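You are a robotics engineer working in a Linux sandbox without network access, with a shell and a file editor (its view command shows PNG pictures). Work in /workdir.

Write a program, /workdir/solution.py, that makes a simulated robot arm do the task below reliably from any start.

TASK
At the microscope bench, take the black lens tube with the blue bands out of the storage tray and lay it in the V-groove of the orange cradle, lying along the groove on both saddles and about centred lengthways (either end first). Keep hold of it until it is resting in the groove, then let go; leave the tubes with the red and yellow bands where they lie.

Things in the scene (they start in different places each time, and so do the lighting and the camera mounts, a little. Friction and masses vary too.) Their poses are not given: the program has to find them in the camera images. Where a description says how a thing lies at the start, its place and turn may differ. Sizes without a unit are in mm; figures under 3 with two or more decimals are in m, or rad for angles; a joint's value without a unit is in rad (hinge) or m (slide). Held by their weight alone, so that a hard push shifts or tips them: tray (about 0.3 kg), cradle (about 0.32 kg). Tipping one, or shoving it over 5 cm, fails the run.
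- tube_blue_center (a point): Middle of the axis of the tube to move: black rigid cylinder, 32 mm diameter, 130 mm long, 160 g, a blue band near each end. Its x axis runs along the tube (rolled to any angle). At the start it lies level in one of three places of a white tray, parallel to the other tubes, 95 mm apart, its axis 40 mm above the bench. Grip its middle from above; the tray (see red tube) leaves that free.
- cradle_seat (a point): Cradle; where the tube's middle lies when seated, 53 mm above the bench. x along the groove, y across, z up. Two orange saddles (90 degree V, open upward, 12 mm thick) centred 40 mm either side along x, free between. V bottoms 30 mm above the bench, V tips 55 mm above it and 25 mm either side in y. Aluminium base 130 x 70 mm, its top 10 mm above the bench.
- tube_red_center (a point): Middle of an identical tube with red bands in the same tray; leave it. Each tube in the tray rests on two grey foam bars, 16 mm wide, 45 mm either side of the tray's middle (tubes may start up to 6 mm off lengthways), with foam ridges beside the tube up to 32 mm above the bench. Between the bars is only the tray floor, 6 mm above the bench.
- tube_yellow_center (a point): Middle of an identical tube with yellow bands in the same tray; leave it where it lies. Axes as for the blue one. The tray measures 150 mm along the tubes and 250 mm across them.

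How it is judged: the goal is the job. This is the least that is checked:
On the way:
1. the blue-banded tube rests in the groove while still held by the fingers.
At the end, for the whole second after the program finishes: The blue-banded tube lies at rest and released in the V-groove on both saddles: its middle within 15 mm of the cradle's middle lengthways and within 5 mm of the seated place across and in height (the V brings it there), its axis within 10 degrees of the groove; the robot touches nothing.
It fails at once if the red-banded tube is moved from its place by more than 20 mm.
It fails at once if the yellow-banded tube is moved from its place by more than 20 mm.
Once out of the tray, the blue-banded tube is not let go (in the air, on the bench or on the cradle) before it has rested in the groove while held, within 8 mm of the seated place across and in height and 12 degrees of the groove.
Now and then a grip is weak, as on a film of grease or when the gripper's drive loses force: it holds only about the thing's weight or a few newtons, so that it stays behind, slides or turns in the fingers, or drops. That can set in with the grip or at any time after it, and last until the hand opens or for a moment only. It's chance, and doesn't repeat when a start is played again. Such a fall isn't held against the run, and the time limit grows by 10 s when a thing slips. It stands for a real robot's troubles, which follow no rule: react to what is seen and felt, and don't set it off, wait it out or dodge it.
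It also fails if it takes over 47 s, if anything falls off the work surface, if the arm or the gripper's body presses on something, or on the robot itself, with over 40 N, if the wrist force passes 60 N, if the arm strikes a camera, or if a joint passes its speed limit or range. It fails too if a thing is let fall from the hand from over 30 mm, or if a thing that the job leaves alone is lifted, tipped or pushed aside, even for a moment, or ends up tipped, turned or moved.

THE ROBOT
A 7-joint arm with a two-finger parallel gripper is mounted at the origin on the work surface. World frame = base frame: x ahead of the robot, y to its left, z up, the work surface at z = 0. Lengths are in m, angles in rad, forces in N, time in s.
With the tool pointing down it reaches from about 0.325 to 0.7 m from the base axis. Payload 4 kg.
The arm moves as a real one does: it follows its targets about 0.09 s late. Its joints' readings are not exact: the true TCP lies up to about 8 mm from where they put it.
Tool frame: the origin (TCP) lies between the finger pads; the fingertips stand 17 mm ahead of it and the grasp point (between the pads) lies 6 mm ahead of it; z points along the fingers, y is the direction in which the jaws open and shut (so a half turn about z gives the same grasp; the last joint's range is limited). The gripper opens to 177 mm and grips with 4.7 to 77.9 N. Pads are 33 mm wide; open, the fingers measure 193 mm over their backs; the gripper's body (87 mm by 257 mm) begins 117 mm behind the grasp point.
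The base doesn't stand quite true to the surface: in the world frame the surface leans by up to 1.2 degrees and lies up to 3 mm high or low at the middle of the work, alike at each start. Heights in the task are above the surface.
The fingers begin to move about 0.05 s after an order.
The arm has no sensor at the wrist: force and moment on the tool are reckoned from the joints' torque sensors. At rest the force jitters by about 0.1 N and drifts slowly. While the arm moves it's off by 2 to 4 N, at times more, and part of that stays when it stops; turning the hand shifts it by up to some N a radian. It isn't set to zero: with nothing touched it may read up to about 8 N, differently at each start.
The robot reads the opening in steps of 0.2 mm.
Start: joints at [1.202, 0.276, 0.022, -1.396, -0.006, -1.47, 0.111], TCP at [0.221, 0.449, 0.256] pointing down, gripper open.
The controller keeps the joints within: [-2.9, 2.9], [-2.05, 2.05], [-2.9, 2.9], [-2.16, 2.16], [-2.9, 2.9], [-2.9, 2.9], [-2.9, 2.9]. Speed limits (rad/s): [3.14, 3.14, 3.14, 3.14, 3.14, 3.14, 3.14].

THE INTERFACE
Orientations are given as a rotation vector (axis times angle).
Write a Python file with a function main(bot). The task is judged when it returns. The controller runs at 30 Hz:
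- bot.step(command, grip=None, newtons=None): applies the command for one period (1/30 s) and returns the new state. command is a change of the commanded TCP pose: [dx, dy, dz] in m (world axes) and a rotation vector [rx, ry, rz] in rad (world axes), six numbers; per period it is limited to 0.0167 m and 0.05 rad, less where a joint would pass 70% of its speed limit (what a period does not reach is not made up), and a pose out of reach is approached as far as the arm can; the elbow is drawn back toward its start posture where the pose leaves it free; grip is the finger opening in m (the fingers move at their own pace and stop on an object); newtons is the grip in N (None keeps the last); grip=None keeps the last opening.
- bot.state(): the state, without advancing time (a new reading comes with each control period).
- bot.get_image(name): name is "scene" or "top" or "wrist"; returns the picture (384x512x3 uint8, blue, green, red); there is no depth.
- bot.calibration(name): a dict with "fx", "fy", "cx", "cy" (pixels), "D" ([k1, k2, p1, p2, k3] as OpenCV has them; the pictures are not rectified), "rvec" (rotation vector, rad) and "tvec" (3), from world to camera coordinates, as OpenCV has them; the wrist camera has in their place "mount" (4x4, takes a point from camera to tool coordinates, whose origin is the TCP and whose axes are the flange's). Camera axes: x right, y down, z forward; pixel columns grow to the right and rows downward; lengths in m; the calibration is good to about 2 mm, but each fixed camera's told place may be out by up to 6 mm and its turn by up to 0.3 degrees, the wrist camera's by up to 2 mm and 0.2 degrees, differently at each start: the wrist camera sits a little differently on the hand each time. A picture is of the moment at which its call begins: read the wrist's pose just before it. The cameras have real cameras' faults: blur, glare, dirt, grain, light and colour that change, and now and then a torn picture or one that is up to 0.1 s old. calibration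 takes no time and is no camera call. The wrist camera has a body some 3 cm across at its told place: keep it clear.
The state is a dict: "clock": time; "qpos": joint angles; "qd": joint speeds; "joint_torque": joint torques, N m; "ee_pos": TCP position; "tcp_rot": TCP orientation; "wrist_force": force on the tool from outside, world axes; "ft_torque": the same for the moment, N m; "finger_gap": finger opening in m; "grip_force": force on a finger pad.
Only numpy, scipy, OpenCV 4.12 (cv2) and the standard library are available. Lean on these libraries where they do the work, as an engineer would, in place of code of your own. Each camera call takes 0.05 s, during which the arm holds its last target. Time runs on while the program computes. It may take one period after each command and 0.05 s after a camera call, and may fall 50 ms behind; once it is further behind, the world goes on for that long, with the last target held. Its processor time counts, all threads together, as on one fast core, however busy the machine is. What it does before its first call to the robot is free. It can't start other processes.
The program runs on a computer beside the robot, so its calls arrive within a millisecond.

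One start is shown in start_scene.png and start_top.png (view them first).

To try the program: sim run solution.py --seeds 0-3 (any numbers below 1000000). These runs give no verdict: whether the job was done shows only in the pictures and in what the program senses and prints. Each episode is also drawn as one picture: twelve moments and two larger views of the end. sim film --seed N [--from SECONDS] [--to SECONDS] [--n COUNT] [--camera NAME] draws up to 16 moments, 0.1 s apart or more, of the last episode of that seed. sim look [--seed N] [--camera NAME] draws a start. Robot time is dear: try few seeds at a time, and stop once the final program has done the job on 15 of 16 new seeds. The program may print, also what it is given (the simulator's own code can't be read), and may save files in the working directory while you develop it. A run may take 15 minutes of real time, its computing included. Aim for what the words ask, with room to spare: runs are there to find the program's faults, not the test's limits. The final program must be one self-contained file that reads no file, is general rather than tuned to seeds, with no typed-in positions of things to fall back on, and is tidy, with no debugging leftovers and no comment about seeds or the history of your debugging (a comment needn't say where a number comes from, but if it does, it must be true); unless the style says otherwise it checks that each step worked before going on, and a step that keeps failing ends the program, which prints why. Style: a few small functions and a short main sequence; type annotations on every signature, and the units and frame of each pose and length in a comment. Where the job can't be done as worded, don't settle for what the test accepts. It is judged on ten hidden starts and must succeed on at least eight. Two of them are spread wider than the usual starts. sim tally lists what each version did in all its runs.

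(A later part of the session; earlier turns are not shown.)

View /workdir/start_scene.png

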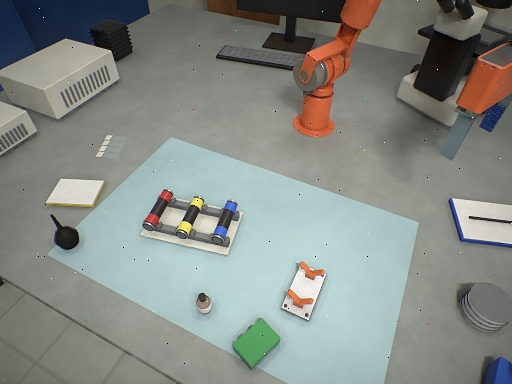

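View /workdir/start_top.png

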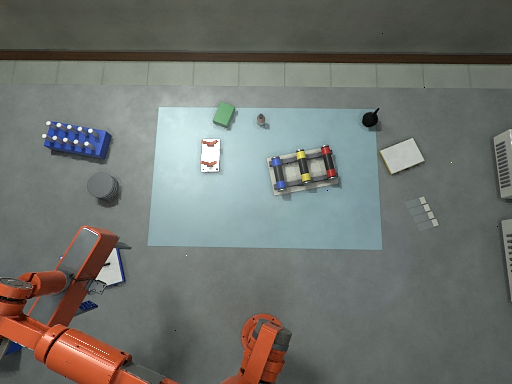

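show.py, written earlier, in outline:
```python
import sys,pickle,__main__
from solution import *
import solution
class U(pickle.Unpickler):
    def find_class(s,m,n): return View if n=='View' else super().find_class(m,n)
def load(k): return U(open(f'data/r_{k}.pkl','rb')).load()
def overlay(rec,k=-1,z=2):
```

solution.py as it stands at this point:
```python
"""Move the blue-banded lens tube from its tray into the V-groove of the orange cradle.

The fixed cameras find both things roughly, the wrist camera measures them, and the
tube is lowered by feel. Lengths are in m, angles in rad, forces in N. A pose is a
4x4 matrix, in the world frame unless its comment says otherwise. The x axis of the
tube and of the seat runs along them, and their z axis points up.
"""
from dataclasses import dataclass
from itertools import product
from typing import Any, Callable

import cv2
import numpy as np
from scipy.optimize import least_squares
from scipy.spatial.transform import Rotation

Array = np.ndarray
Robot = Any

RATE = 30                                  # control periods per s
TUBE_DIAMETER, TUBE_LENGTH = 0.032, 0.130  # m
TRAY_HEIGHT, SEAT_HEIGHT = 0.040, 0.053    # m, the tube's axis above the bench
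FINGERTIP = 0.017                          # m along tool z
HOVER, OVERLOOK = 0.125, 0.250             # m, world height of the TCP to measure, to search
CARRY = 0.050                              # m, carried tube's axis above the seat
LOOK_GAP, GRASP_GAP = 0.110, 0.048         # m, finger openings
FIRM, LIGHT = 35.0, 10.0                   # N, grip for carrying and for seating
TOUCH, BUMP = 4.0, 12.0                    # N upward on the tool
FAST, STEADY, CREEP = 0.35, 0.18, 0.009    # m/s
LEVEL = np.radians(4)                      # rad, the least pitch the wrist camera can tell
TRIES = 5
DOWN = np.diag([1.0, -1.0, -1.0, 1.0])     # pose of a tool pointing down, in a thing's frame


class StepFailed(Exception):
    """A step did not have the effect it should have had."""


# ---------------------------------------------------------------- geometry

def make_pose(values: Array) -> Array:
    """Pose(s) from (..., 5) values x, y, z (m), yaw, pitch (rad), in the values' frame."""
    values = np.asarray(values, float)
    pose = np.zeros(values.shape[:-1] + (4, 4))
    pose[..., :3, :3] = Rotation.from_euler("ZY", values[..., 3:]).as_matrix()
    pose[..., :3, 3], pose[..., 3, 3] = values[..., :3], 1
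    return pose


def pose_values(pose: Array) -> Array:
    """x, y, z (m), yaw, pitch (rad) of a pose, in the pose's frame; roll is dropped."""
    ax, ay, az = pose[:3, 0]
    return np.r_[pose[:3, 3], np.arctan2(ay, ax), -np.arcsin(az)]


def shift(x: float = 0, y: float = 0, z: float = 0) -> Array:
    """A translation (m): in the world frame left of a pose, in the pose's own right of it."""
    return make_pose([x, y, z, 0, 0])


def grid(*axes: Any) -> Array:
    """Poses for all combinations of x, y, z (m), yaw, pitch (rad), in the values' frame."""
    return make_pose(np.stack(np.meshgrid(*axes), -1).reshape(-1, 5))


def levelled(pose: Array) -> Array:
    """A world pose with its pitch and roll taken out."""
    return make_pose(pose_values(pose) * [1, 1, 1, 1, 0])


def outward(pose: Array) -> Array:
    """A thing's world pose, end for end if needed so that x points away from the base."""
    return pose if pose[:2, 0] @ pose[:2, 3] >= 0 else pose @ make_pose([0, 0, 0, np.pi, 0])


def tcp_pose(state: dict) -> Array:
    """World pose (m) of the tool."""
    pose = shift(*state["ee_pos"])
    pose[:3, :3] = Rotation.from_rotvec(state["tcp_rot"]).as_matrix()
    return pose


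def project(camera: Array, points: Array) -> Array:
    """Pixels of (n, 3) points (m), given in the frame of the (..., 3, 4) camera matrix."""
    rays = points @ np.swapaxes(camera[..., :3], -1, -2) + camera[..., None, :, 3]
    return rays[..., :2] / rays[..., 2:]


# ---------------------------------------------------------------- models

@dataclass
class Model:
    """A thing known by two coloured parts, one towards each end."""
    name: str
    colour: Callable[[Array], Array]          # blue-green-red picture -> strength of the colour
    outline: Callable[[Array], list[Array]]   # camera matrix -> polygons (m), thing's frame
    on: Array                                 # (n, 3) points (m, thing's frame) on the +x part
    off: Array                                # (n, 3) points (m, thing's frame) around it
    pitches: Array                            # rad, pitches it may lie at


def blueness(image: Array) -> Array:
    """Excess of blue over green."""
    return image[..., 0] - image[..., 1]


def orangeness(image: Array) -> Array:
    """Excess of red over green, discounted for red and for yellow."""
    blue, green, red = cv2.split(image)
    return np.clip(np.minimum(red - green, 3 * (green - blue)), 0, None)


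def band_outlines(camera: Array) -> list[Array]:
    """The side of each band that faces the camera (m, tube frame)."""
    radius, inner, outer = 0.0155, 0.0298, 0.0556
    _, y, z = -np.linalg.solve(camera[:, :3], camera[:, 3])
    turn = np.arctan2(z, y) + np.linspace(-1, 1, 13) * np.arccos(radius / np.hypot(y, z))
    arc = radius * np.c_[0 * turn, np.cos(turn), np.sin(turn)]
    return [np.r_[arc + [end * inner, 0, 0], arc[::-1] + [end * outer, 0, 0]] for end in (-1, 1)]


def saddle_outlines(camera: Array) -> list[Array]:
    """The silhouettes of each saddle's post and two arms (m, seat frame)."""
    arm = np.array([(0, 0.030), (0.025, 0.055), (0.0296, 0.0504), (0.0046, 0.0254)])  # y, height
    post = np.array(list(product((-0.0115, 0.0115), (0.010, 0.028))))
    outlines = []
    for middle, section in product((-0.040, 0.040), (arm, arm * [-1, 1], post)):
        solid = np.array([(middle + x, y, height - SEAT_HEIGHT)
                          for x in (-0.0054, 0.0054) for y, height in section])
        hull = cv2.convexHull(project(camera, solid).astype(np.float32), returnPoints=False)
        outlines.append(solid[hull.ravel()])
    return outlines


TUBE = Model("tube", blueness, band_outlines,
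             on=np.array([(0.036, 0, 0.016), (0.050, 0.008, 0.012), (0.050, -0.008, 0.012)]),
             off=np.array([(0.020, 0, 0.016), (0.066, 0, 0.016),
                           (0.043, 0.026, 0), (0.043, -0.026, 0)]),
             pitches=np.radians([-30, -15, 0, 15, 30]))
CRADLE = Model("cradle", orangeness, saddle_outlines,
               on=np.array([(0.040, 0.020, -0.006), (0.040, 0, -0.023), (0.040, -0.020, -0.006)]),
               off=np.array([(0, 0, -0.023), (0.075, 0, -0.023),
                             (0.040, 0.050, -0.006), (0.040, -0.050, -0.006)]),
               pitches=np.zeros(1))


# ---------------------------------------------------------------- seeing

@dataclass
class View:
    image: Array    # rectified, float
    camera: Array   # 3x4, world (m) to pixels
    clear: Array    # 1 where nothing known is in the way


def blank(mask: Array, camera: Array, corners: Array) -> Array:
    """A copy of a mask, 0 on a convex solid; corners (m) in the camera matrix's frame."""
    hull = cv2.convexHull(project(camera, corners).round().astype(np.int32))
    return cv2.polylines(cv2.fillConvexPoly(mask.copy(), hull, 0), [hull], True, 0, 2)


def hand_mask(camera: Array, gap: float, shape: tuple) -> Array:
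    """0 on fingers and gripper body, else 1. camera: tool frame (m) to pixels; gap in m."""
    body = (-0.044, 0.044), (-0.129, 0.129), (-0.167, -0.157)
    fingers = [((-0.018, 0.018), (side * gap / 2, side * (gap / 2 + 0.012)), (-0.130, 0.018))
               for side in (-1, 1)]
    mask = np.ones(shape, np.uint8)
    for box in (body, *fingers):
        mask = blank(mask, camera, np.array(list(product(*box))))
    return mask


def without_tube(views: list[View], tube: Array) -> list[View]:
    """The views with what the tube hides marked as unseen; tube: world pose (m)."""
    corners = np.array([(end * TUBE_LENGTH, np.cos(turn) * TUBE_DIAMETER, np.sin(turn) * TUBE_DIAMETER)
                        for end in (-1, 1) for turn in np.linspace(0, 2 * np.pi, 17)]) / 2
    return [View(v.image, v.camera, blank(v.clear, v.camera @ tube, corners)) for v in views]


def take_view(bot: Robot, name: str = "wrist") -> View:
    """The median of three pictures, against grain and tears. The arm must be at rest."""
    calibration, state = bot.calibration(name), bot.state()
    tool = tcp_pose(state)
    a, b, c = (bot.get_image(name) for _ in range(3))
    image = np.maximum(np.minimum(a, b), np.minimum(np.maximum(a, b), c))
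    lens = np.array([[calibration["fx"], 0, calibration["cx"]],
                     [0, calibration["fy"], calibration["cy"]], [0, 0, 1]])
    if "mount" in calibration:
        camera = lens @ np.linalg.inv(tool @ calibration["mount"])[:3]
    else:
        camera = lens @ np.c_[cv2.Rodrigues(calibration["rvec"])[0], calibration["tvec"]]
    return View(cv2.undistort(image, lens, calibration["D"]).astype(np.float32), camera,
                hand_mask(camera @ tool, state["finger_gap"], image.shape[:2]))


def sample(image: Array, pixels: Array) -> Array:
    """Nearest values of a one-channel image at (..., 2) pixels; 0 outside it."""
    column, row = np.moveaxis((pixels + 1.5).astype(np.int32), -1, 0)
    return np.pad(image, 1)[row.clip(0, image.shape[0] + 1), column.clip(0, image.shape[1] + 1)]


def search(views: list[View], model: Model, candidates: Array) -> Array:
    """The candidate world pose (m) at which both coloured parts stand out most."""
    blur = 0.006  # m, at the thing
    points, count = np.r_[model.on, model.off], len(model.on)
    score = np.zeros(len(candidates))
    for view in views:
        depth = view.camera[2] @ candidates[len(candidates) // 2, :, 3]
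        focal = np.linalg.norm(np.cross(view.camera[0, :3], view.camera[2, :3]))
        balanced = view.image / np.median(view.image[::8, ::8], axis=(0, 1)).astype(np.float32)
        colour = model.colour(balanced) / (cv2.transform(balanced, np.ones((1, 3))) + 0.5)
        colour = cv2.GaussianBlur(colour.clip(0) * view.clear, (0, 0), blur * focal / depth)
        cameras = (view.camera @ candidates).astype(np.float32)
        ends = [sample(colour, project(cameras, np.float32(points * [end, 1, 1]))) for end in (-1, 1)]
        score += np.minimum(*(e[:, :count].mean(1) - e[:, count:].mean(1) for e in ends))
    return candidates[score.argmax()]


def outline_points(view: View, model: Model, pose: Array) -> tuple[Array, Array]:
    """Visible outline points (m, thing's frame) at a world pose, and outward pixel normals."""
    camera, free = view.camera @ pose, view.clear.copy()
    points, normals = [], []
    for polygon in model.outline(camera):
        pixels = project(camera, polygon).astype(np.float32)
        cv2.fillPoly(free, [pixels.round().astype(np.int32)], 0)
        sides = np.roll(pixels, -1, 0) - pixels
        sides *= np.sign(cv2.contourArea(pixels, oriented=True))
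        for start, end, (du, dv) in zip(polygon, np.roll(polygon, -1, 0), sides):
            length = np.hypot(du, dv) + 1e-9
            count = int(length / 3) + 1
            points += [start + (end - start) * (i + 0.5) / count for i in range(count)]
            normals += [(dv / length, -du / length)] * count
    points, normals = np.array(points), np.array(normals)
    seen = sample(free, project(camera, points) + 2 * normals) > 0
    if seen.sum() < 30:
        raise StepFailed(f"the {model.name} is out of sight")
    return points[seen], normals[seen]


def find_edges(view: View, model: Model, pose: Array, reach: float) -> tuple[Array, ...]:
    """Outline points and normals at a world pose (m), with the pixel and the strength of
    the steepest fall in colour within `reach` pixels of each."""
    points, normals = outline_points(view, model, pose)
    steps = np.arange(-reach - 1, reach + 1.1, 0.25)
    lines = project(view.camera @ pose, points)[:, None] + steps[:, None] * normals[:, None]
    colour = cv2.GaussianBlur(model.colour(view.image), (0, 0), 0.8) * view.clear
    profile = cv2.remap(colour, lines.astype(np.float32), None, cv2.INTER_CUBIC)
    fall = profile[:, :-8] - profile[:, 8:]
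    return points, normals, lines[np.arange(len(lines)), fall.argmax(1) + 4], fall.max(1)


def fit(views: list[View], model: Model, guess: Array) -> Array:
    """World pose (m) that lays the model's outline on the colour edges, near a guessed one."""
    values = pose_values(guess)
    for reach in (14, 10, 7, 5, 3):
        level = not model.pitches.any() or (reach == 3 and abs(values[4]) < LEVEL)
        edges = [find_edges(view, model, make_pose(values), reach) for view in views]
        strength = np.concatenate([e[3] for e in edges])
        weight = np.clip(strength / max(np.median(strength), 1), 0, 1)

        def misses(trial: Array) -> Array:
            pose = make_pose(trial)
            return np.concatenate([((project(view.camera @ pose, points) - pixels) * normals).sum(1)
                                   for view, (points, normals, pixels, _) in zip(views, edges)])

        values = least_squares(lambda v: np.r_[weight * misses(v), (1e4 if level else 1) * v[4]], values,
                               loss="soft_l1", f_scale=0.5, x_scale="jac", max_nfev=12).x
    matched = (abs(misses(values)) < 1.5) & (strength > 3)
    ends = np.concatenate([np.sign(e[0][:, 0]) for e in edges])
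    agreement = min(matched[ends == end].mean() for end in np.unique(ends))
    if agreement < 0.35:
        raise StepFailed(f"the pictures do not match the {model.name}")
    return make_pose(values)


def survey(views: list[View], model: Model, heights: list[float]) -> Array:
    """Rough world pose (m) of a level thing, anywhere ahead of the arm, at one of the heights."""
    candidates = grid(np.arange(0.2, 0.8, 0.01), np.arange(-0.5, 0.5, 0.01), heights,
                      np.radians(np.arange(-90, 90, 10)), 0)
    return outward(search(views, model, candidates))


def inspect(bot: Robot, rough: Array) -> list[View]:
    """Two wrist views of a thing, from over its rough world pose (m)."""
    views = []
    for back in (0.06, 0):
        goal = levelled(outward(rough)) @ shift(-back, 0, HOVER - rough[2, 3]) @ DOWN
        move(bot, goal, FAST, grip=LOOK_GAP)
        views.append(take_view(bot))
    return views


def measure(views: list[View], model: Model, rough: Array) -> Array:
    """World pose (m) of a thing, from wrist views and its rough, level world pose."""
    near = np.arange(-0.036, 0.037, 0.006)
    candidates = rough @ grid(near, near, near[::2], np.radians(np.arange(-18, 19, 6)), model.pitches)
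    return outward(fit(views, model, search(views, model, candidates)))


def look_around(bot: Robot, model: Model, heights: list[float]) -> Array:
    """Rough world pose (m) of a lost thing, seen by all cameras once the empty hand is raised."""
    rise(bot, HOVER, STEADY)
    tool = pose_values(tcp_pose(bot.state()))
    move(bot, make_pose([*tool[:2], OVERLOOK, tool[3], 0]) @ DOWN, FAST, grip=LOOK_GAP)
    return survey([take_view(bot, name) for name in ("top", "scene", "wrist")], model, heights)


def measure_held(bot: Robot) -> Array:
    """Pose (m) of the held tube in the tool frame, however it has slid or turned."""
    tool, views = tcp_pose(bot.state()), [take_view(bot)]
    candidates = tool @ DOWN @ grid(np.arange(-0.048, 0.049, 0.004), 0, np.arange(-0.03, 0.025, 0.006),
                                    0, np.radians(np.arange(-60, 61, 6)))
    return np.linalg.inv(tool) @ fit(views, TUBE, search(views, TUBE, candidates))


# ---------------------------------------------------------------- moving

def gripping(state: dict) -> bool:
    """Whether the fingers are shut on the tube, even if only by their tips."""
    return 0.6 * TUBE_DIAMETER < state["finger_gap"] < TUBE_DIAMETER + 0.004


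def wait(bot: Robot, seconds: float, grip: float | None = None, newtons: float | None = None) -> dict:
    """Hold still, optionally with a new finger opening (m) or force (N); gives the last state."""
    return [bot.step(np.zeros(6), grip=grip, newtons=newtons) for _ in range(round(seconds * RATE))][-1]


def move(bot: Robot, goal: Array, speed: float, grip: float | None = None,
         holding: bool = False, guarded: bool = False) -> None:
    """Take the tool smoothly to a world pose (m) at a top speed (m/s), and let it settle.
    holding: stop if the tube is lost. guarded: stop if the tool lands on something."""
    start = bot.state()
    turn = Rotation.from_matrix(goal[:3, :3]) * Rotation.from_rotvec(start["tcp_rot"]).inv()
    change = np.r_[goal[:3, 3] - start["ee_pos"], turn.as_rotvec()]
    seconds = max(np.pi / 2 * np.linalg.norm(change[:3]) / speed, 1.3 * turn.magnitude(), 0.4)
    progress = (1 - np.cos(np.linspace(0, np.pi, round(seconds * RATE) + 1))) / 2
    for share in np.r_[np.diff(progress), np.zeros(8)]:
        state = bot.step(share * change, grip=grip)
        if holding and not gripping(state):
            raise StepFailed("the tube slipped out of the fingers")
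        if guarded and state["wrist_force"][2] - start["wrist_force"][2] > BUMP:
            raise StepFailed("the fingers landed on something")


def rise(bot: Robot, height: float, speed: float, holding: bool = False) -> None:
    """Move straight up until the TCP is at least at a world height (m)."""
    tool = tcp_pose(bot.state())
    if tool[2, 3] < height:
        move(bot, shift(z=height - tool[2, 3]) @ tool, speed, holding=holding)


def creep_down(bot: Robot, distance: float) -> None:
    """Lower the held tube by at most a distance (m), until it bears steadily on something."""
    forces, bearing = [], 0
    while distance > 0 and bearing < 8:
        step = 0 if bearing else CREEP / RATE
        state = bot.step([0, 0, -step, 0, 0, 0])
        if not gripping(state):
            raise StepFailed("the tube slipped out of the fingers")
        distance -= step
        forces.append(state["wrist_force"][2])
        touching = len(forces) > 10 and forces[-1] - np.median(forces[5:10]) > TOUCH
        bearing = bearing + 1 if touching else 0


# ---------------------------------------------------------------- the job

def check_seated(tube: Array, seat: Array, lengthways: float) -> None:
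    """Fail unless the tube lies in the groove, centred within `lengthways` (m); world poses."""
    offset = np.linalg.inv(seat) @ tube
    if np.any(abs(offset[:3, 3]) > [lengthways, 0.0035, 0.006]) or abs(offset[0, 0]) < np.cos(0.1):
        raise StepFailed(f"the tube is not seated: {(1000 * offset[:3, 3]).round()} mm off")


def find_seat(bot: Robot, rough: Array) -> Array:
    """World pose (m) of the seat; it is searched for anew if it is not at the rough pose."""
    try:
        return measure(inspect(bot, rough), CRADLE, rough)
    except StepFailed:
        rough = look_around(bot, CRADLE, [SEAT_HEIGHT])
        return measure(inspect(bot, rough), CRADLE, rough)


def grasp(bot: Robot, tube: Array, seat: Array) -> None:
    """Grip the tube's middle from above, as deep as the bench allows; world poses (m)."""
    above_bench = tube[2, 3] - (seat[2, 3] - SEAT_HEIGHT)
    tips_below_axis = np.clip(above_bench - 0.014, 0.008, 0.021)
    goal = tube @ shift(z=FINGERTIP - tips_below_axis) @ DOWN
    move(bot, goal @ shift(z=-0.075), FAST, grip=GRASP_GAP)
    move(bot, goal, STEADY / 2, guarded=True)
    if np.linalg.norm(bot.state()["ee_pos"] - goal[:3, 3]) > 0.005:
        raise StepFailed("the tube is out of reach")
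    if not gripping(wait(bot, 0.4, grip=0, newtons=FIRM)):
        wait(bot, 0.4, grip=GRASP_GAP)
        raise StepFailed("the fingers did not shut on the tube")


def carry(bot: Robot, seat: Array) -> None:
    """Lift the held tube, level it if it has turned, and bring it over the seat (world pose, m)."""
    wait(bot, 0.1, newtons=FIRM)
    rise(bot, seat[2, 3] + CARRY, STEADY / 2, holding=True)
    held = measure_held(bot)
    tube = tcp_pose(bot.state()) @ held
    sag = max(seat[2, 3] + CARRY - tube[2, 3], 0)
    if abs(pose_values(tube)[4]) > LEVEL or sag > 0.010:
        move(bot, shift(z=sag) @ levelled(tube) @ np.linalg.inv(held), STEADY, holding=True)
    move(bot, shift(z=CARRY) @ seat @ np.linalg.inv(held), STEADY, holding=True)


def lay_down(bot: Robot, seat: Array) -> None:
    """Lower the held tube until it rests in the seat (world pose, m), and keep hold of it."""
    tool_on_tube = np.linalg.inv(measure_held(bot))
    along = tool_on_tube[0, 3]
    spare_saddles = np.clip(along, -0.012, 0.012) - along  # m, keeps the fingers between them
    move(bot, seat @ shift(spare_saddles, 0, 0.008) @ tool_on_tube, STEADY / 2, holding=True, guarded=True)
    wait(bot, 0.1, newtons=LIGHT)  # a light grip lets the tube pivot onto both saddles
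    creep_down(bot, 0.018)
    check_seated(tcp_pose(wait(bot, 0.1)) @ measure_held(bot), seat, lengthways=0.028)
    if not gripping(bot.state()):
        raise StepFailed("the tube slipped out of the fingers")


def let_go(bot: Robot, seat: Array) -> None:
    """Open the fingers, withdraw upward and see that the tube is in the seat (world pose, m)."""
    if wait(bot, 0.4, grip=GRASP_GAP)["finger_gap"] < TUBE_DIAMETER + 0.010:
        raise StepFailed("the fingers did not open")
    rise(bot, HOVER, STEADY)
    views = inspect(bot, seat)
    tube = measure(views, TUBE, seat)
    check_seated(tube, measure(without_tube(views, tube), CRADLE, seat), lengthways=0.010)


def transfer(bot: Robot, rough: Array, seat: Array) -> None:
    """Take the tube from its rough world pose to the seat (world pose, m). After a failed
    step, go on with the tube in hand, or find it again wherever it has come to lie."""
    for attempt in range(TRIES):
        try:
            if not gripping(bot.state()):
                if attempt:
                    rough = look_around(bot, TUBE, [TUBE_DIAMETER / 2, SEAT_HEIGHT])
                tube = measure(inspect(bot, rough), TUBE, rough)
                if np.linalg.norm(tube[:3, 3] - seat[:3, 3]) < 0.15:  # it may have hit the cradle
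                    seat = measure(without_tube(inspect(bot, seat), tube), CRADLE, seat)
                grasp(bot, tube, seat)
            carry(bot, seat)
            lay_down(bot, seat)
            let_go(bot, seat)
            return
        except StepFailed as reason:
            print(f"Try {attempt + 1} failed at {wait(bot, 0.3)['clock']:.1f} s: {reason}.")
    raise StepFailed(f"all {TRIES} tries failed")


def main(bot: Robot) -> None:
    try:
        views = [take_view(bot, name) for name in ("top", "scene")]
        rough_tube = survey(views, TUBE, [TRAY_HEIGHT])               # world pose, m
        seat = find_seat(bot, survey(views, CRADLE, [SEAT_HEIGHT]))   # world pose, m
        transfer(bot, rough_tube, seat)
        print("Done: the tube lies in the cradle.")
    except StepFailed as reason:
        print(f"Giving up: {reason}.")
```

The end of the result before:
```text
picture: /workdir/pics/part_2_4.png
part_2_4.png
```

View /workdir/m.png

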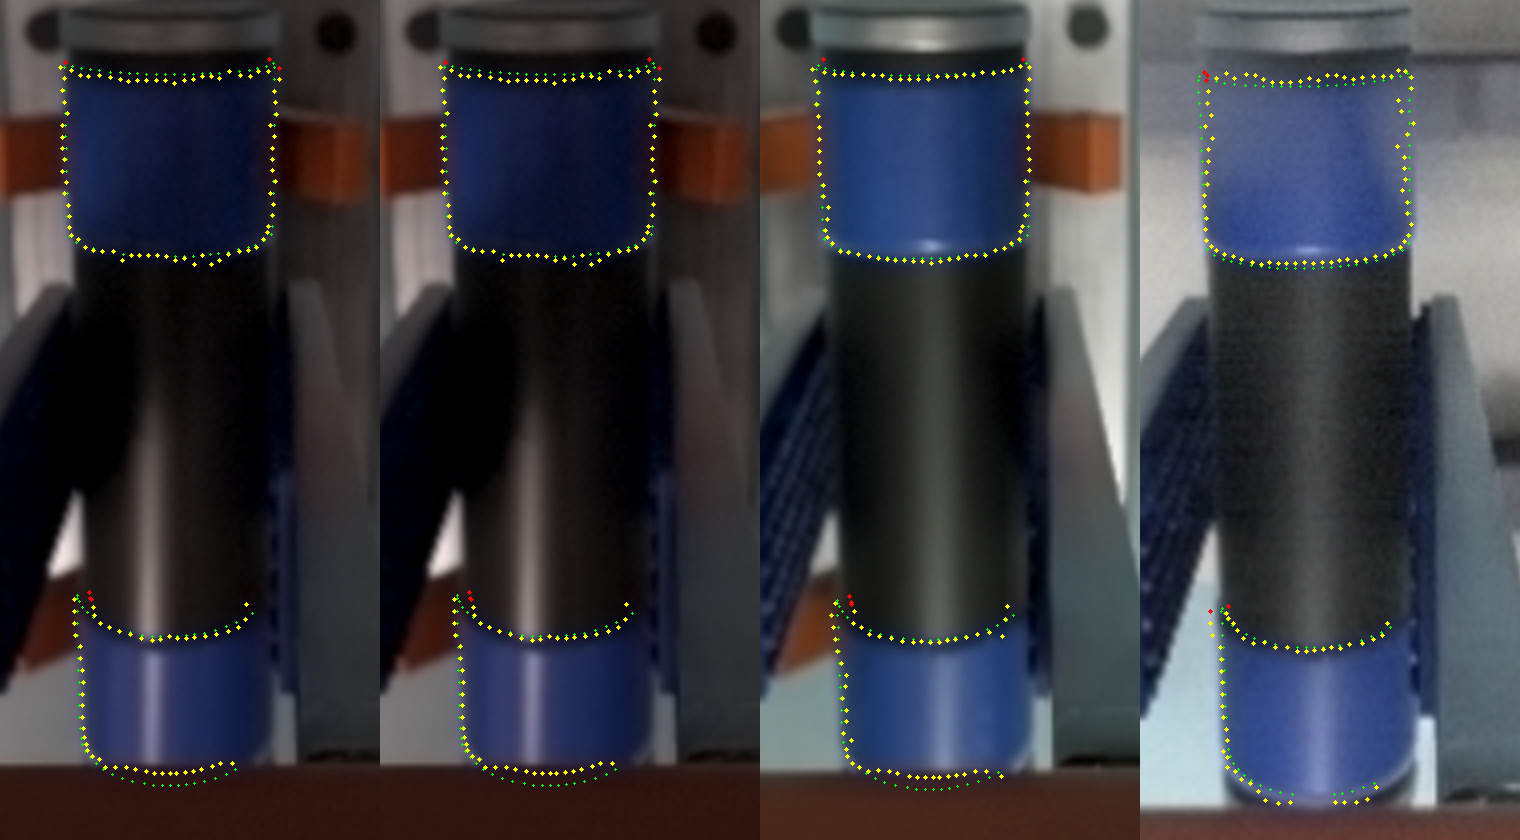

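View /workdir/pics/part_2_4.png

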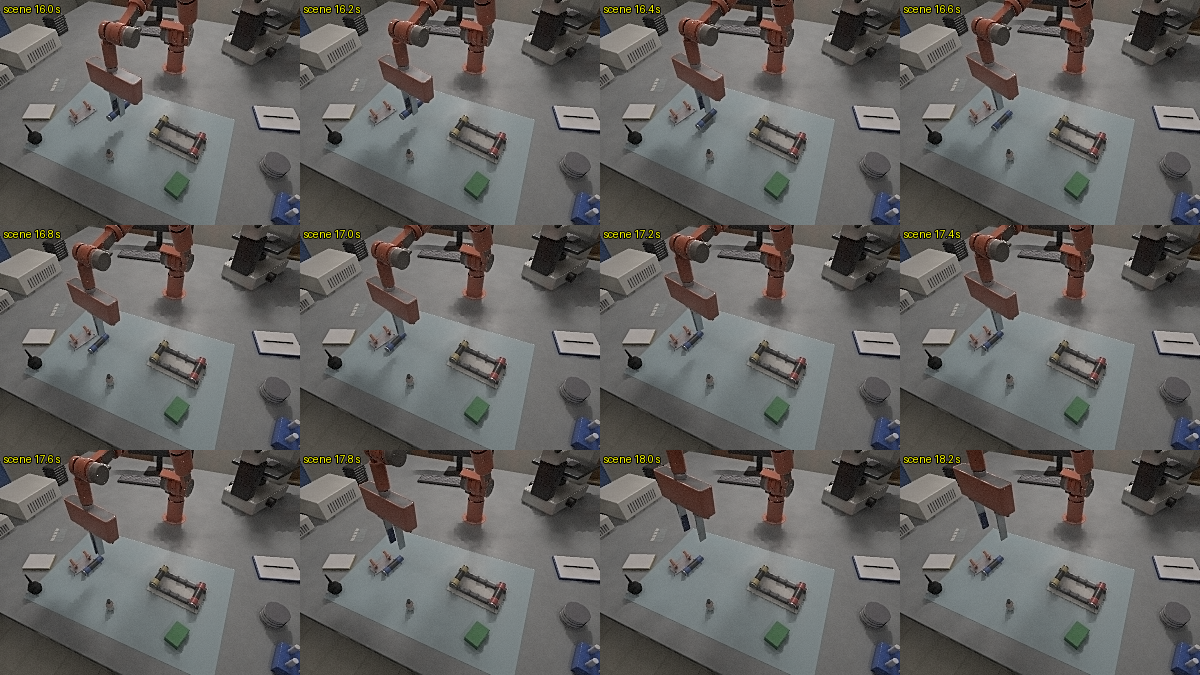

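```bash
cd /workdir; python3 - <<'E'
s=open('solution.py').read()
def rep(a,b):
    global s
    assert a in s,a
    s=s.replace(a,b)
rep("body = (-0.044, 0.044), (-0.129, 0.129), (-0.167, -0.157)","body = (-0.046, 0.046), (-0.129, 0.129), (-0.170, -0.156)")
rep("FAST, STEADY, CREEP = 0.35, 0.18, 0.009    # m/s","FAST, STEADY = 0.35, 0.18                  # m/s, with the hand empty and with the tube\nPROBE, CREEP = 0.022, 0.009                # m/s, feeling down to the tube and to the seat")
a=s.index("def creep_down");b=s.index("# ---------------------------------------------------------------- the job")
s=s[:a]+'''def feel_down(bot: Robot, distance: float, speed: float) -> bool:
    """Advance the tool along its z axis by at most a distance (m), at a speed (m/s).
    True if it stopped because it bears steadily on something."""
    ahead = tcp_pose(bot.state())[:3, 2]
    forces, bearing = [], 0
    while distance > 0 and bearing < 8:
        step = 0 if bearing else min(speed / RATE, distance)
        forces.append(-ahead @ bot.step(np.r_[step * ahead, 0, 0, 0])["wrist_force"])
        distance -= step
        touching = len(forces) > 10 and forces[-1] - np.median(forces[5:][-30:]) > TOUCH
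        bearing = bearing + 1 if touching else 0
    return bearing > 0


'''+s[b:]
# keep the direction explicit: seating goes straight down even with a tilted hand
rep('''def feel_down(bot: Robot, distance: float, speed: float) -> bool:
    """Advance the tool along its z axis by at most a distance (m), at a speed (m/s).
    True if it stopped because it bears steadily on something."""
    ahead = tcp_pose(bot.state())[:3, 2]
    forces, bearing = [], 0
''','''def feel_ahead(bot: Robot, path: Array, speed: float) -> bool:
    """Move the tool by a world vector (m) at a speed (m/s), but stop, and give True,
    once it bears steadily on something."""
    distance = np.linalg.norm(path)
    ahead, forces, bearing = path / distance, [], 0
''')
rep("np.median(forces[5:][-30:])","np.median(forces[5:10])")
a=s.index("def grasp");b=s.index("def carry")
s=s[:a]+'''def grip_place(tube: Array, seat: Array) -> Array:
    """World pose (m) on the tube's axis, nearest its middle, where no finger meets a saddle."""
    outline = np.array([(x, side * (GRASP_GAP / 2 + y), 0, 1) for x, y, side in
                        product(np.linspace(-0.0165, 0.0165, 5), (0, 0.008), (-1, 1))])  # tube frame
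    for along in sorted(np.arange(-0.024, 0.025, 0.004), key=abs):
        x, y = abs(np.linalg.inv(seat) @ tube @ shift(along) @ outline.T)[:2]
        if not np.any((abs(x - 0.040) < 0.009) & (y < 0.034)):
            return tube @ shift(along)
    return tube


def grasp(bot: Robot, tube: Array, seat: Array) -> None:
    """Grip the tube from above, as deep as what lies under it allows; world poses (m)."""
    tips_at_axis = grip_place(tube, seat) @ shift(z=FINGERTIP) @ DOWN
    above_bench = tube[2, 3] - (seat[2, 3] - SEAT_HEIGHT)
    depth = np.clip(above_bench - 0.012, 0.009, 0.021)  # m, fingertips past the tube's axis
    move(bot, tips_at_axis @ shift(z=-0.060), FAST, grip=GRASP_GAP)
    move(bot, tips_at_axis @ shift(z=-0.026), STEADY / 3, guarded=True)
    goal = tips_at_axis @ shift(z=depth)
    if feel_ahead(bot, goal[:3, 3] - bot.state()["ee_pos"], PROBE):
        move(bot, tcp_pose(bot.state()) @ shift(z=-0.003), STEADY)
    reached = (np.linalg.inv(tips_at_axis) @ tcp_pose(wait(bot, 0.2)))[:3, 3]
    if reached[2] < 0 or np.linalg.norm(reached[:2]) > 0.005:
        raise StepFailed("the fingers did not get around the tube")
    if not gripping(wait(bot, 0.4, grip=0, newtons=FIRM)):
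        wait(bot, 0.4, grip=GRASP_GAP)
        raise StepFailed("the fingers did not shut on the tube")


'''+s[b:]
rep('''    creep_down(bot, 0.018)
    check_seated(tcp_pose(wait(bot, 0.1)) @ measure_held(bot), seat, lengthways=0.028)
''','''    feel_ahead(bot, np.array([0, 0, -0.018]), CREEP)
    check_seated(tcp_pose(wait(bot, 0.1)) @ measure_held(bot), seat, lengthways=0.028)
''')
rep('''    check_seated(tcp_pose(wait(bot, 0.1)) @ measure_held(bot), seat, lengthways=0.028)
    if not gripping(bot.state()):
        raise StepFailed("the tube slipped out of the fingers")
''','''    check_seated(tcp_pose(wait(bot, 0.1)) @ measure_held(bot), seat, lengthways=0.028)
    check_held(bot.state())
''')
rep('''        if holding and not gripping(state):
            raise StepFailed("the tube slipped out of the fingers")
''','''        if holding:
            check_held(state)
''')
rep("def wait(",'''def check_held(state: dict) -> None:
    """Fail if the tube is no longer in the hand."""
    if not gripping(state):
        raise StepFailed("the tube slipped out of the fingers")


def wait(''')
rep("lengthways=0.010","lengthways=0.012")
rep("np.clip(along, -0.012, 0.012)","np.clip(along, -0.013, 0.013)")
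rep('"the fingers landed on something"','"the hand landed on something"')
open('solution.py','w').write(s)
E
. ./mk.sh; mk "{69798:('left',.2),26579:('far',.045),97039:('left',.2),25081:('left',.05)}"; sim run dev.py --seeds 4,6,7,8
```

```text
seed 4: ran (40.24 s, 1.26 s of it while the program computed)
  peaks (forces smoothed over 0.04 s; joint_speed as a share of its limit): {'wrist_N': 11.03, 'joint_speed': 0.3}
  printed:
    survey tube [ 540.   200.    40.  -174.5    0. ]
    survey cradle [ 580.  -300.    53.  -349.1    0. ]
    5.6 cradle g0 fit [ 575.3 -303.3   49.4 -319.3    0. ] tool [ -2.6  -4.5 -76.3  30.4   0.6]
    9.2 tube g0 fit [ 534.7  193.7   36.1 -114.6   -0. ] tool [ -2.9  -6.6 -88.8  59.3  -2.8]
    15.5 tube g35 fit [ 535.   192.9  104.5 -111.5   -0. ] tool [ 0.7 -0.8  5.1  3.5  0.5]
      INJECT left 0.2 18.1
    Try 1 failed at 18.7 s: the tube slipped out of the fingers.
    survey tube [ 570.  -240.    16.  -174.5    0. ]
    23.1 tube g0 fit [ 566.3 -240.4    8.7 -152.6   -2.7] tool [  -1.1   -1.  -114.9   23.7   -7.3]
    24.8 cradle g0 fit [ 576.7 -302.8   49.5 -308.3    0. ] tool [  1.8   1.1 -76.3   7.6  -0.3]
    31.5 tube g33 fit [ 565.8 -239.9   88.7 -210.4    0.3] tool [-12.4   0.4 -11.3 -56.8   3.9]
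    33.1 tube g33 fit [ 577.3 -301.8  101.5 -308.8    0.9] tool [-11.3   1.5  -9.6 -56.8   3. ]
    35.9 tube g10 fit [ 579.3 -304.1   48.5 -255.8    0. ] tool [-9.8 -0.6 -9.1 -4.3  6. ]
      seated? [ 2.9 -0.4 -1.  52.6 -0. ]
    38.8 tube g0 fit [ 578.5 -303.    45.9 -257.1    0. ] tool [  3.4  -0.3 -79.1  51.4  -2.3]
    38.9 cradle g0 fit [ 577.4 -303.1   46.9 -259.2    0. ] tool [  2.3  -0.5 -77.9  49.5  -2.4]
      seated? [ 1.1  0.4 -1.   2.1  0. ]
    Done: the tube lies in the cradle.
    key 69798
seed 6: ran (35.48 s, 1.3 s of it while the program computed)
  peaks (forces smoothed over 0.04 s; joint_speed as a share of its limit): {'wrist_N': 9.63, 'joint_speed': 0.34}
  printed:
    survey tube [ 490.   140.    40.  -174.5    0. ]
    survey cradle [ 610.   -80.    53.  -174.5    0. ]
    4.8 cradle g0 fit [ 602.5  -84.2   51.8 -167.4    0. ] tool [ -5.6  -5.1 -73.6   7.8  -0.1]
    7.4 tube g0 fit [ 484.6  137.8   37.3 -120.1   -0.1] tool [ -3.7  -3.2 -87.8  51.8  -1.7]
    13.7 tube g35 fit [ 484.4  136.8  108.4 -119.9    1. ] tool [ 0.  -0.9  6.7  0.4  3.1]
      INJECT far 0.045 14.4
    Try 1 failed at 15.1 s: the tube slipped out of the fingers.
    survey tube [ 510.    90.    16.  -174.5    0. ]
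    19.6 tube g0 fit [ 520.8   90.    38.6 -172.9   68.6] tool [ 12.7   1.1 -86.4  -1.2  66.4]
    26.3 tube g35 fit [ 521.3   88.7   97.3 -169.8   -0. ] tool [  0.8  -0.9  -5.6   3.4 -70. ]
    28.4 tube g35 fit [ 602.4  -83.4  101.3 -170.3    0.2] tool [  0.5  -1.   -6.1  -1.7 -69.7]
    31.1 tube g10 fit [ 601.6  -84.2   48.6 -160.7    2.4] tool [ -0.6  -0.5  -7.6  12.  -65.8]
      seated? [-0.9 -0.1 -3.3  6.7  2.4]
    34.0 tube g0 fit [ 601.9  -84.6   49.5 -170.7   -0. ] tool [  0.8  -1.7 -75.   -5.1  -1.8]
    34.1 cradle g0 fit [ 603.1  -85.    51.3 -171.3    0. ] tool [  2.   -2.6 -73.1  -6.8  -1.8]
      seated? [-1.3  0.2 -1.8  0.6 -0. ]
    Done: the tube lies in the cradle.
    key 26579
seed 7: ran (39.8 s, 1.28 s of it while the program computed)
  peaks (forces smoothed over 0.04 s; joint_speed as a share of its limit): {'wrist_N': 9.4, 'joint_speed': 0.27}
  printed:
    survey tube [ 530.  -300.    40.  -349.1    0. ]
    survey cradle [430.  270.   53.  349.1  -0. ]
    3.2 cradle g0 fit [423.6 266.5  52.1 328.3   0. ] tool [ -6.6  -0.9 -73.2 -21.2  -0.5]
    6.9 tube g0 fit [ 522.3 -302.6   35.8 -356.     0. ] tool [ -5.   -4.6 -90.1  -5.4  -0. ]
    13.2 tube g35 fit [ 524.  -303.   108.9 -356.2    0. ] tool [ 1.5  0.3  6.2 -2.3  0.6]
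      INJECT left 0.05 17.4
    Try 1 failed at 18.1 s: the tube slipped out of the fingers.
    survey tube [510.  -70.   16.  349.1  -0. ]
    23.5 tube g0 fit [501.4 -70.7  11.9 392.8   0. ] tool [  -7.     2.3 -112.7   44.3   -2.9]
    29.6 tube g35 fit [502.2 -70.2  96.6 393.7  -0. ] tool [ 1.   0.1 -5.5  1.  -1.1]
    33.1 tube g35 fit [424.4 266.3 104.  327.   -0. ] tool [ 1.7 -0.2 -3.7 -0.  -0.7]
    35.5 tube g10 fit [424.1 267.1  54.2 326.9   0. ] tool [ 1.6 -0.1 -3.7 -1.6  1.8]
      seated? [ 0.7  0.3  2.1 -1.4 -0. ]
    38.4 tube g0 fit [423.3 266.9  51.7 331.5   0.2] tool [  1.6  -0.2 -72.8   1.9  -2.3]
    38.4 cradle g0 fit [423.7 266.8  52.  330.    0. ] tool [  2.2  -0.2 -72.4   0.6  -3.3]
      seated? [-0.3  0.2 -0.3  1.4  0.2]
    Done: the tube lies in the cradle.
    key 25081
seed 8: ran (37.52 s, 1.2 s of it while the program computed)
  peaks (forces smoothed over 0.04 s; joint_speed as a share of its limit): {'wrist_N': 7.09, 'joint_speed': 0.37}
  printed:
    survey tube [420.  170.   40.  174.5  -0. ]
    survey cradle [ 640.  -110.    53.  -174.5    0. ]
    4.9 cradle g0 fit [ 630.5 -110.8   51.8 -122.3    0. ] tool [ -8.4  -2.3 -74.2  52.6   0.7]
    7.9 tube g0 fit [413.9 162.8  39.7 161.5   0. ] tool [ -6.   -6.2 -85.1 -14.6  -2.3]
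    14.2 tube g35 fit [414.4 162.7 107.8 157.1  -0. ] tool [ 0.6  0.   6.  -4.   0.7]
      INJECT left 0.2 15.7
    Try 1 failed at 16.4 s: the tube slipped out of the fingers.
    survey tube [530. -50.  16.   0.  -0.]
    20.8 tube g0 fit [521.4 -54.   11.6  43.2  71.6] tool [  -6.7   -3.7 -113.2   45.5   69.4]
    22.5 cradle g0 fit [ 631.1 -110.1   52.6 -117.2    0. ] tool [  0.6   1.8 -73.    4.2   0.7]
    28.6 tube g35 fit [521.8 -53.8  96.7  48.3  -0.1] tool [  0.4  -0.   -5.7   6.  -74.2]
    30.1 tube g35 fit [ 631.9 -110.9  104.6 -120.6    0. ] tool [  0.9  -1.1  -4.3   2.1 -73.1]
    33.1 tube g10 fit [ 631.4 -110.2   50.2 -112.2   -0. ] tool [  1.3  -0.4  -3.5   5.3 -73.3]
      seated? [ 0.3 -0.1 -2.4  5.  -0. ]
    36.0 tube g0 fit [ 630.  -109.6   46.4 -116.1    0. ] tool [  0.3   0.3 -78.2   1.3  -2. ]
    36.1 cradle g0 fit [ 631.8 -110.4   49.9 -121.7   -0. ] tool [  2.   -0.4 -74.5  -4.4  -2.1]
      seated? [-1.8  0.6 -3.6  5.5  0. ]
    Done: the tube lies in the cradle.
    key 97039
seed 4 drawn, picture: /workdir/pics/film_22_4.png
seed 6 drawn, picture: /workdir/pics/film_22_6.png
seed 7 drawn, picture: /workdir/pics/film_22_7.png
seed 8 drawn, picture: /workdir/pics/film_22_8.png
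4 run
```

```bash
cd /workdir; python3 - <<'E'
s=open('solution.py').read()
def rep(a,b):
    global s
    assert a in s,a
    s=s.replace(a,b)
rep('''def fit(views: list[View], model: Model, guess: Array) -> Array:
    """World pose (m) that lays the model's outline on the colour edges, near a guessed one."""
''','''def fit(views: list[View], model: Model, guess: Array, jaws: Array = np.zeros(3)) -> Array:
    """World pose (m) that lays the model's outline on the colour edges, near a guessed one.
    jaws: for a held thing, the world direction of the jaws, to which its x axis is square."""
''')
rep('''        values = least_squares(lambda v: np.r_[weight * misses(v), (1e4 if level else 1) * v[4]], values,
                               loss="soft_l1", f_scale=0.5, x_scale="jac", max_nfev=12).x
''','''        def residuals(trial: Array) -> Array:
            axis = make_pose(trial)[:3, 0]
            return np.r_[weight * misses(trial), 1e4 * axis @ jaws, (1e4 if level else 1) * axis[2]]

        values = least_squares(residuals, values, loss="soft_l1", f_scale=0.5, x_scale="jac", max_nfev=20).x
''')
rep("fit(views, TUBE, search(views, TUBE, candidates))","fit(views, TUBE, search(views, TUBE, candidates), jaws=tool[:3, 1])")
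rep("LEVEL = np.radians(4)                      # rad, the least pitch the wrist camera can tell","LEVEL = np.radians(5)                      # rad, a measured pitch below this counts as level")
rep("FIRM, LIGHT = 35.0, 10.0 ","FIRM, LIGHT = 35.0, 8.0  ")
open('solution.py','w').write(s)
h=open('harness.txt').read().replace("def fit(views,model,guess):","def fit(views,model,guess,**k):").replace("_fit(views,model,guess)","_fit(views,model,guess,**k)")
open('harness.txt','w').write(h)
E
cat > off3.py <<'E'
from show import *
import solution,glob,inspect as I
exec(I.getsource(fit).replace("    return make_pose(values)","    print(round(agreement,2),end=' ');return make_pose(values)"),solution.__dict__)
np.set_printoptions(precision=1,suppress=True,linewidth=160)
class F:
    def state(s): return s.st
for f in glob.glob('data/r_*'):
    d=load(f[7:-4])
    for name,V,g,p,st in d['fits']:
        if len(V)==1 and st['grip_force']>5:
            v=V[0];tool=tcp_pose(st);v=View(v.image.astype(np.float32),v.camera,hand_mask(v.camera@tool,st['finger_gap'],(384,512)))
            solution.take_view=lambda b:v;b=F();b.st=st
            print(pose_values(DOWN@measure_held(b))*1e3,pose_values(DOWN@np.linalg.inv(tool)@p)*1e3,f)
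E
python3 off3.py
cat > probe.py <<'E'
import pickle,time
def main(bot):
    d={'s':bot.state(),'cal':{n:bot.calibration(n) for n in ('top','scene')},'im':{n:[bot.get_image(n) for _ in range(3)] for n in ('top','scene')}}
    pickle.dump(d,open(f'data/s_{time.time():.3f}.pkl','wb'))
E
sim run probe.py --seeds 100-129 | tail -2
cat > off4.py <<'E'
from solution import *
import pickle,glob
class Fake:
    def __init__(s,d): s.d=d
    def calibration(s,n): return s.d['cal'][n]
    def state(s): return s.d['s']
    def get_image(s,n): return s.d['im'][n].pop()
out=[];A=[]
for f in sorted(glob.glob('data/s_*')):
    b=Fake(pickle.load(open(f,'rb')));V=[take_view(b,n) for n in('top','scene')];im=cv2.resize(V[0].image.astype(np.uint8),None,fx=1.3,fy=1.3);a=[]
    for m,h,c in((TUBE,.04,(0,255,0)),(CRADLE,.053,(255,0,255))):
        p=survey(V,m,[h]);u=(project(V[0].camera@p,np.array([(x,y,0) for x,y in((-.075,-.035),(.075,-.035),(.075,.035),(-.075,.035))]))*1.3).astype(np.int32);cv2.polylines(im,[u],True,c);a+=list(pose_values(p)[[0,1,3]])
    A.append(a);out.append(im[120:350,170:520])
print(np.min(A,0),np.max(A,0))
cv2.imwrite('m.png',np.vstack([np.hstack(out[i:i+5]) for i in range(0,30,5)]))
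E
python3 off4.py
```

View /workdir/m.png

```text
0.75 [-0.1  1.2  2.7  0.   0.3] [-0.5  1.3  1.5  0.1 -5.5] data/r_77194.pkl
0.89 [ 0.   0.7  0.9 -0.  -4.4] [-0.7  1.  -0.9 -3.9 -1.5] data/r_77194.pkl
0.86 [-0.2  0.9  1.  -0.   0.8] [-0.5  1.1 -0.1 -2.6 -8.6] data/r_77194.pkl
0.86 [ 1.2 -1.   8.  -0.   1. ] [ 0.5 -0.8  6.4 -2.3  3.9] data/r_47613.pkl
0.83 [ 1.4 -0.7  8.  -0.   3.6] [ 1.  -0.5  6.8 -3.6 -3.6] data/r_47613.pkl
0.83 [ 1.5 -0.6  8.1 -0.  -2.1] [ 1.1 -0.4  6.9 -2.  -9.5] data/r_47613.pkl
0.87 [ 1.6  0.1  6.8 -0.   0.6] [ 1.5  0.3  6.2 -2.3  0.6] data/r_25081.pkl
0.8 [ 1.6 -0.  -4.1  0.  -1.1] [ 1.   0.1 -5.5  1.  -1.1] data/r_25081.pkl
0.76 [ 1.7 -0.2 -3.6 -0.  -0.7] [ 1.7 -0.2 -3.7 -0.  -0.7] data/r_25081.pkl
0.8 [ 1.6 -0.1 -3.7 -0.   1.8] [ 1.6 -0.1 -3.7 -1.6  1.8] data/r_25081.pkl
0.81 [ 0.3 -0.4  7.  -0.  -0.4] [ 0.  -0.2  6.4 -3.9 -0.4] data/r_61994.pkl
0.83 [ 0.3 -0.4  6.6 -0.   0.7] [ 0.  -0.4  5.9  1.8  0.7] data/r_61994.pkl
0.8 [ 0.1 -0.   6.5 -0.   2.4] [-0.3  0.   5.4  3.   2.4] data/r_61994.pkl
0.85 [ 1.  -1.2  8.9 -0.   2. ] [ 0.  -0.9  6.7  0.4  3.1] data/r_26579.pkl
0.78 [  2.   -1.3  -2.6   0.  -70. ] [  0.8  -0.9  -5.6   3.4 -70. ] data/r_26579.pkl
0.78 [  1.9  -1.4  -2.5  -0.  -69.9] [  0.5  -1.   -6.1  -1.7 -69.7] data/r_26579.pkl
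0.77 [  1.7  -1.   -3.    0.  -68.2] [ -0.6  -0.5  -7.6  12.  -65.8] data/r_26579.pkl
0.83 [ 1.1 -0.9  6.8 -0.   0.4] [ 0.6 -0.6  5.3 -5.1 -6.4] data/r_98854.pkl
0.86 [ 1.1 -0.8  7.1 -0.  -6.2] [  1.1  -0.7   6.4  -7.6 -28.4] data/r_98854.pkl
0.84 [  1.   -0.8   7.3  -0.  -27.9] [  1.1  -0.6   6.9  -8.7 -48.1] data/r_98854.pkl
0.79 [ 0.9 -0.7  5.7  0.   0.5] [ 0.7 -0.8  5.1  3.5  0.5] data/r_69798.pkl
0.46 [-14.2  -1.5 -13.6  -0.   84. ] [-12.4   0.4 -11.3 -56.8   3.9] data/r_69798.pkl
  peaks (forces smoothed over 0.04 s; joint_speed as a share of its limit): {'wrist_N': 0.73, 'joint_speed': 0.0}
30 run
[ 0.42       -0.34       -0.34906585  0.44       -0.29       -0.52359878] [0.68       0.33       0.6981317  0.67       0.26       0.52359878]
Traceback (most recent call last):
  File "/workdir/off3.py", line 13, in <module>
    print(pose_values(DOWN@measure_held(b))*1e3,pose_values(DOWN@np.linalg.inv(tool)@p)*1e3,f)
                           ~~~~~~~~~~~~^^^
  File "/workdir/solution.py", line 318, in measure_held
    return np.linalg.inv(tool) @ fit(views, TUBE, search(views, TUBE, candidates), jaws=tool[:3, 1])
                                 ~~~^^^^^^^^^^^^^^^^^^^^^^^^^^^^^^^^^^^^^^^^^^^^^^^^^^^^^^^^^^^^^^^^
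  File "<string>", line 25, in fit
solution.StepFailed: the pictures do not match the tube
```

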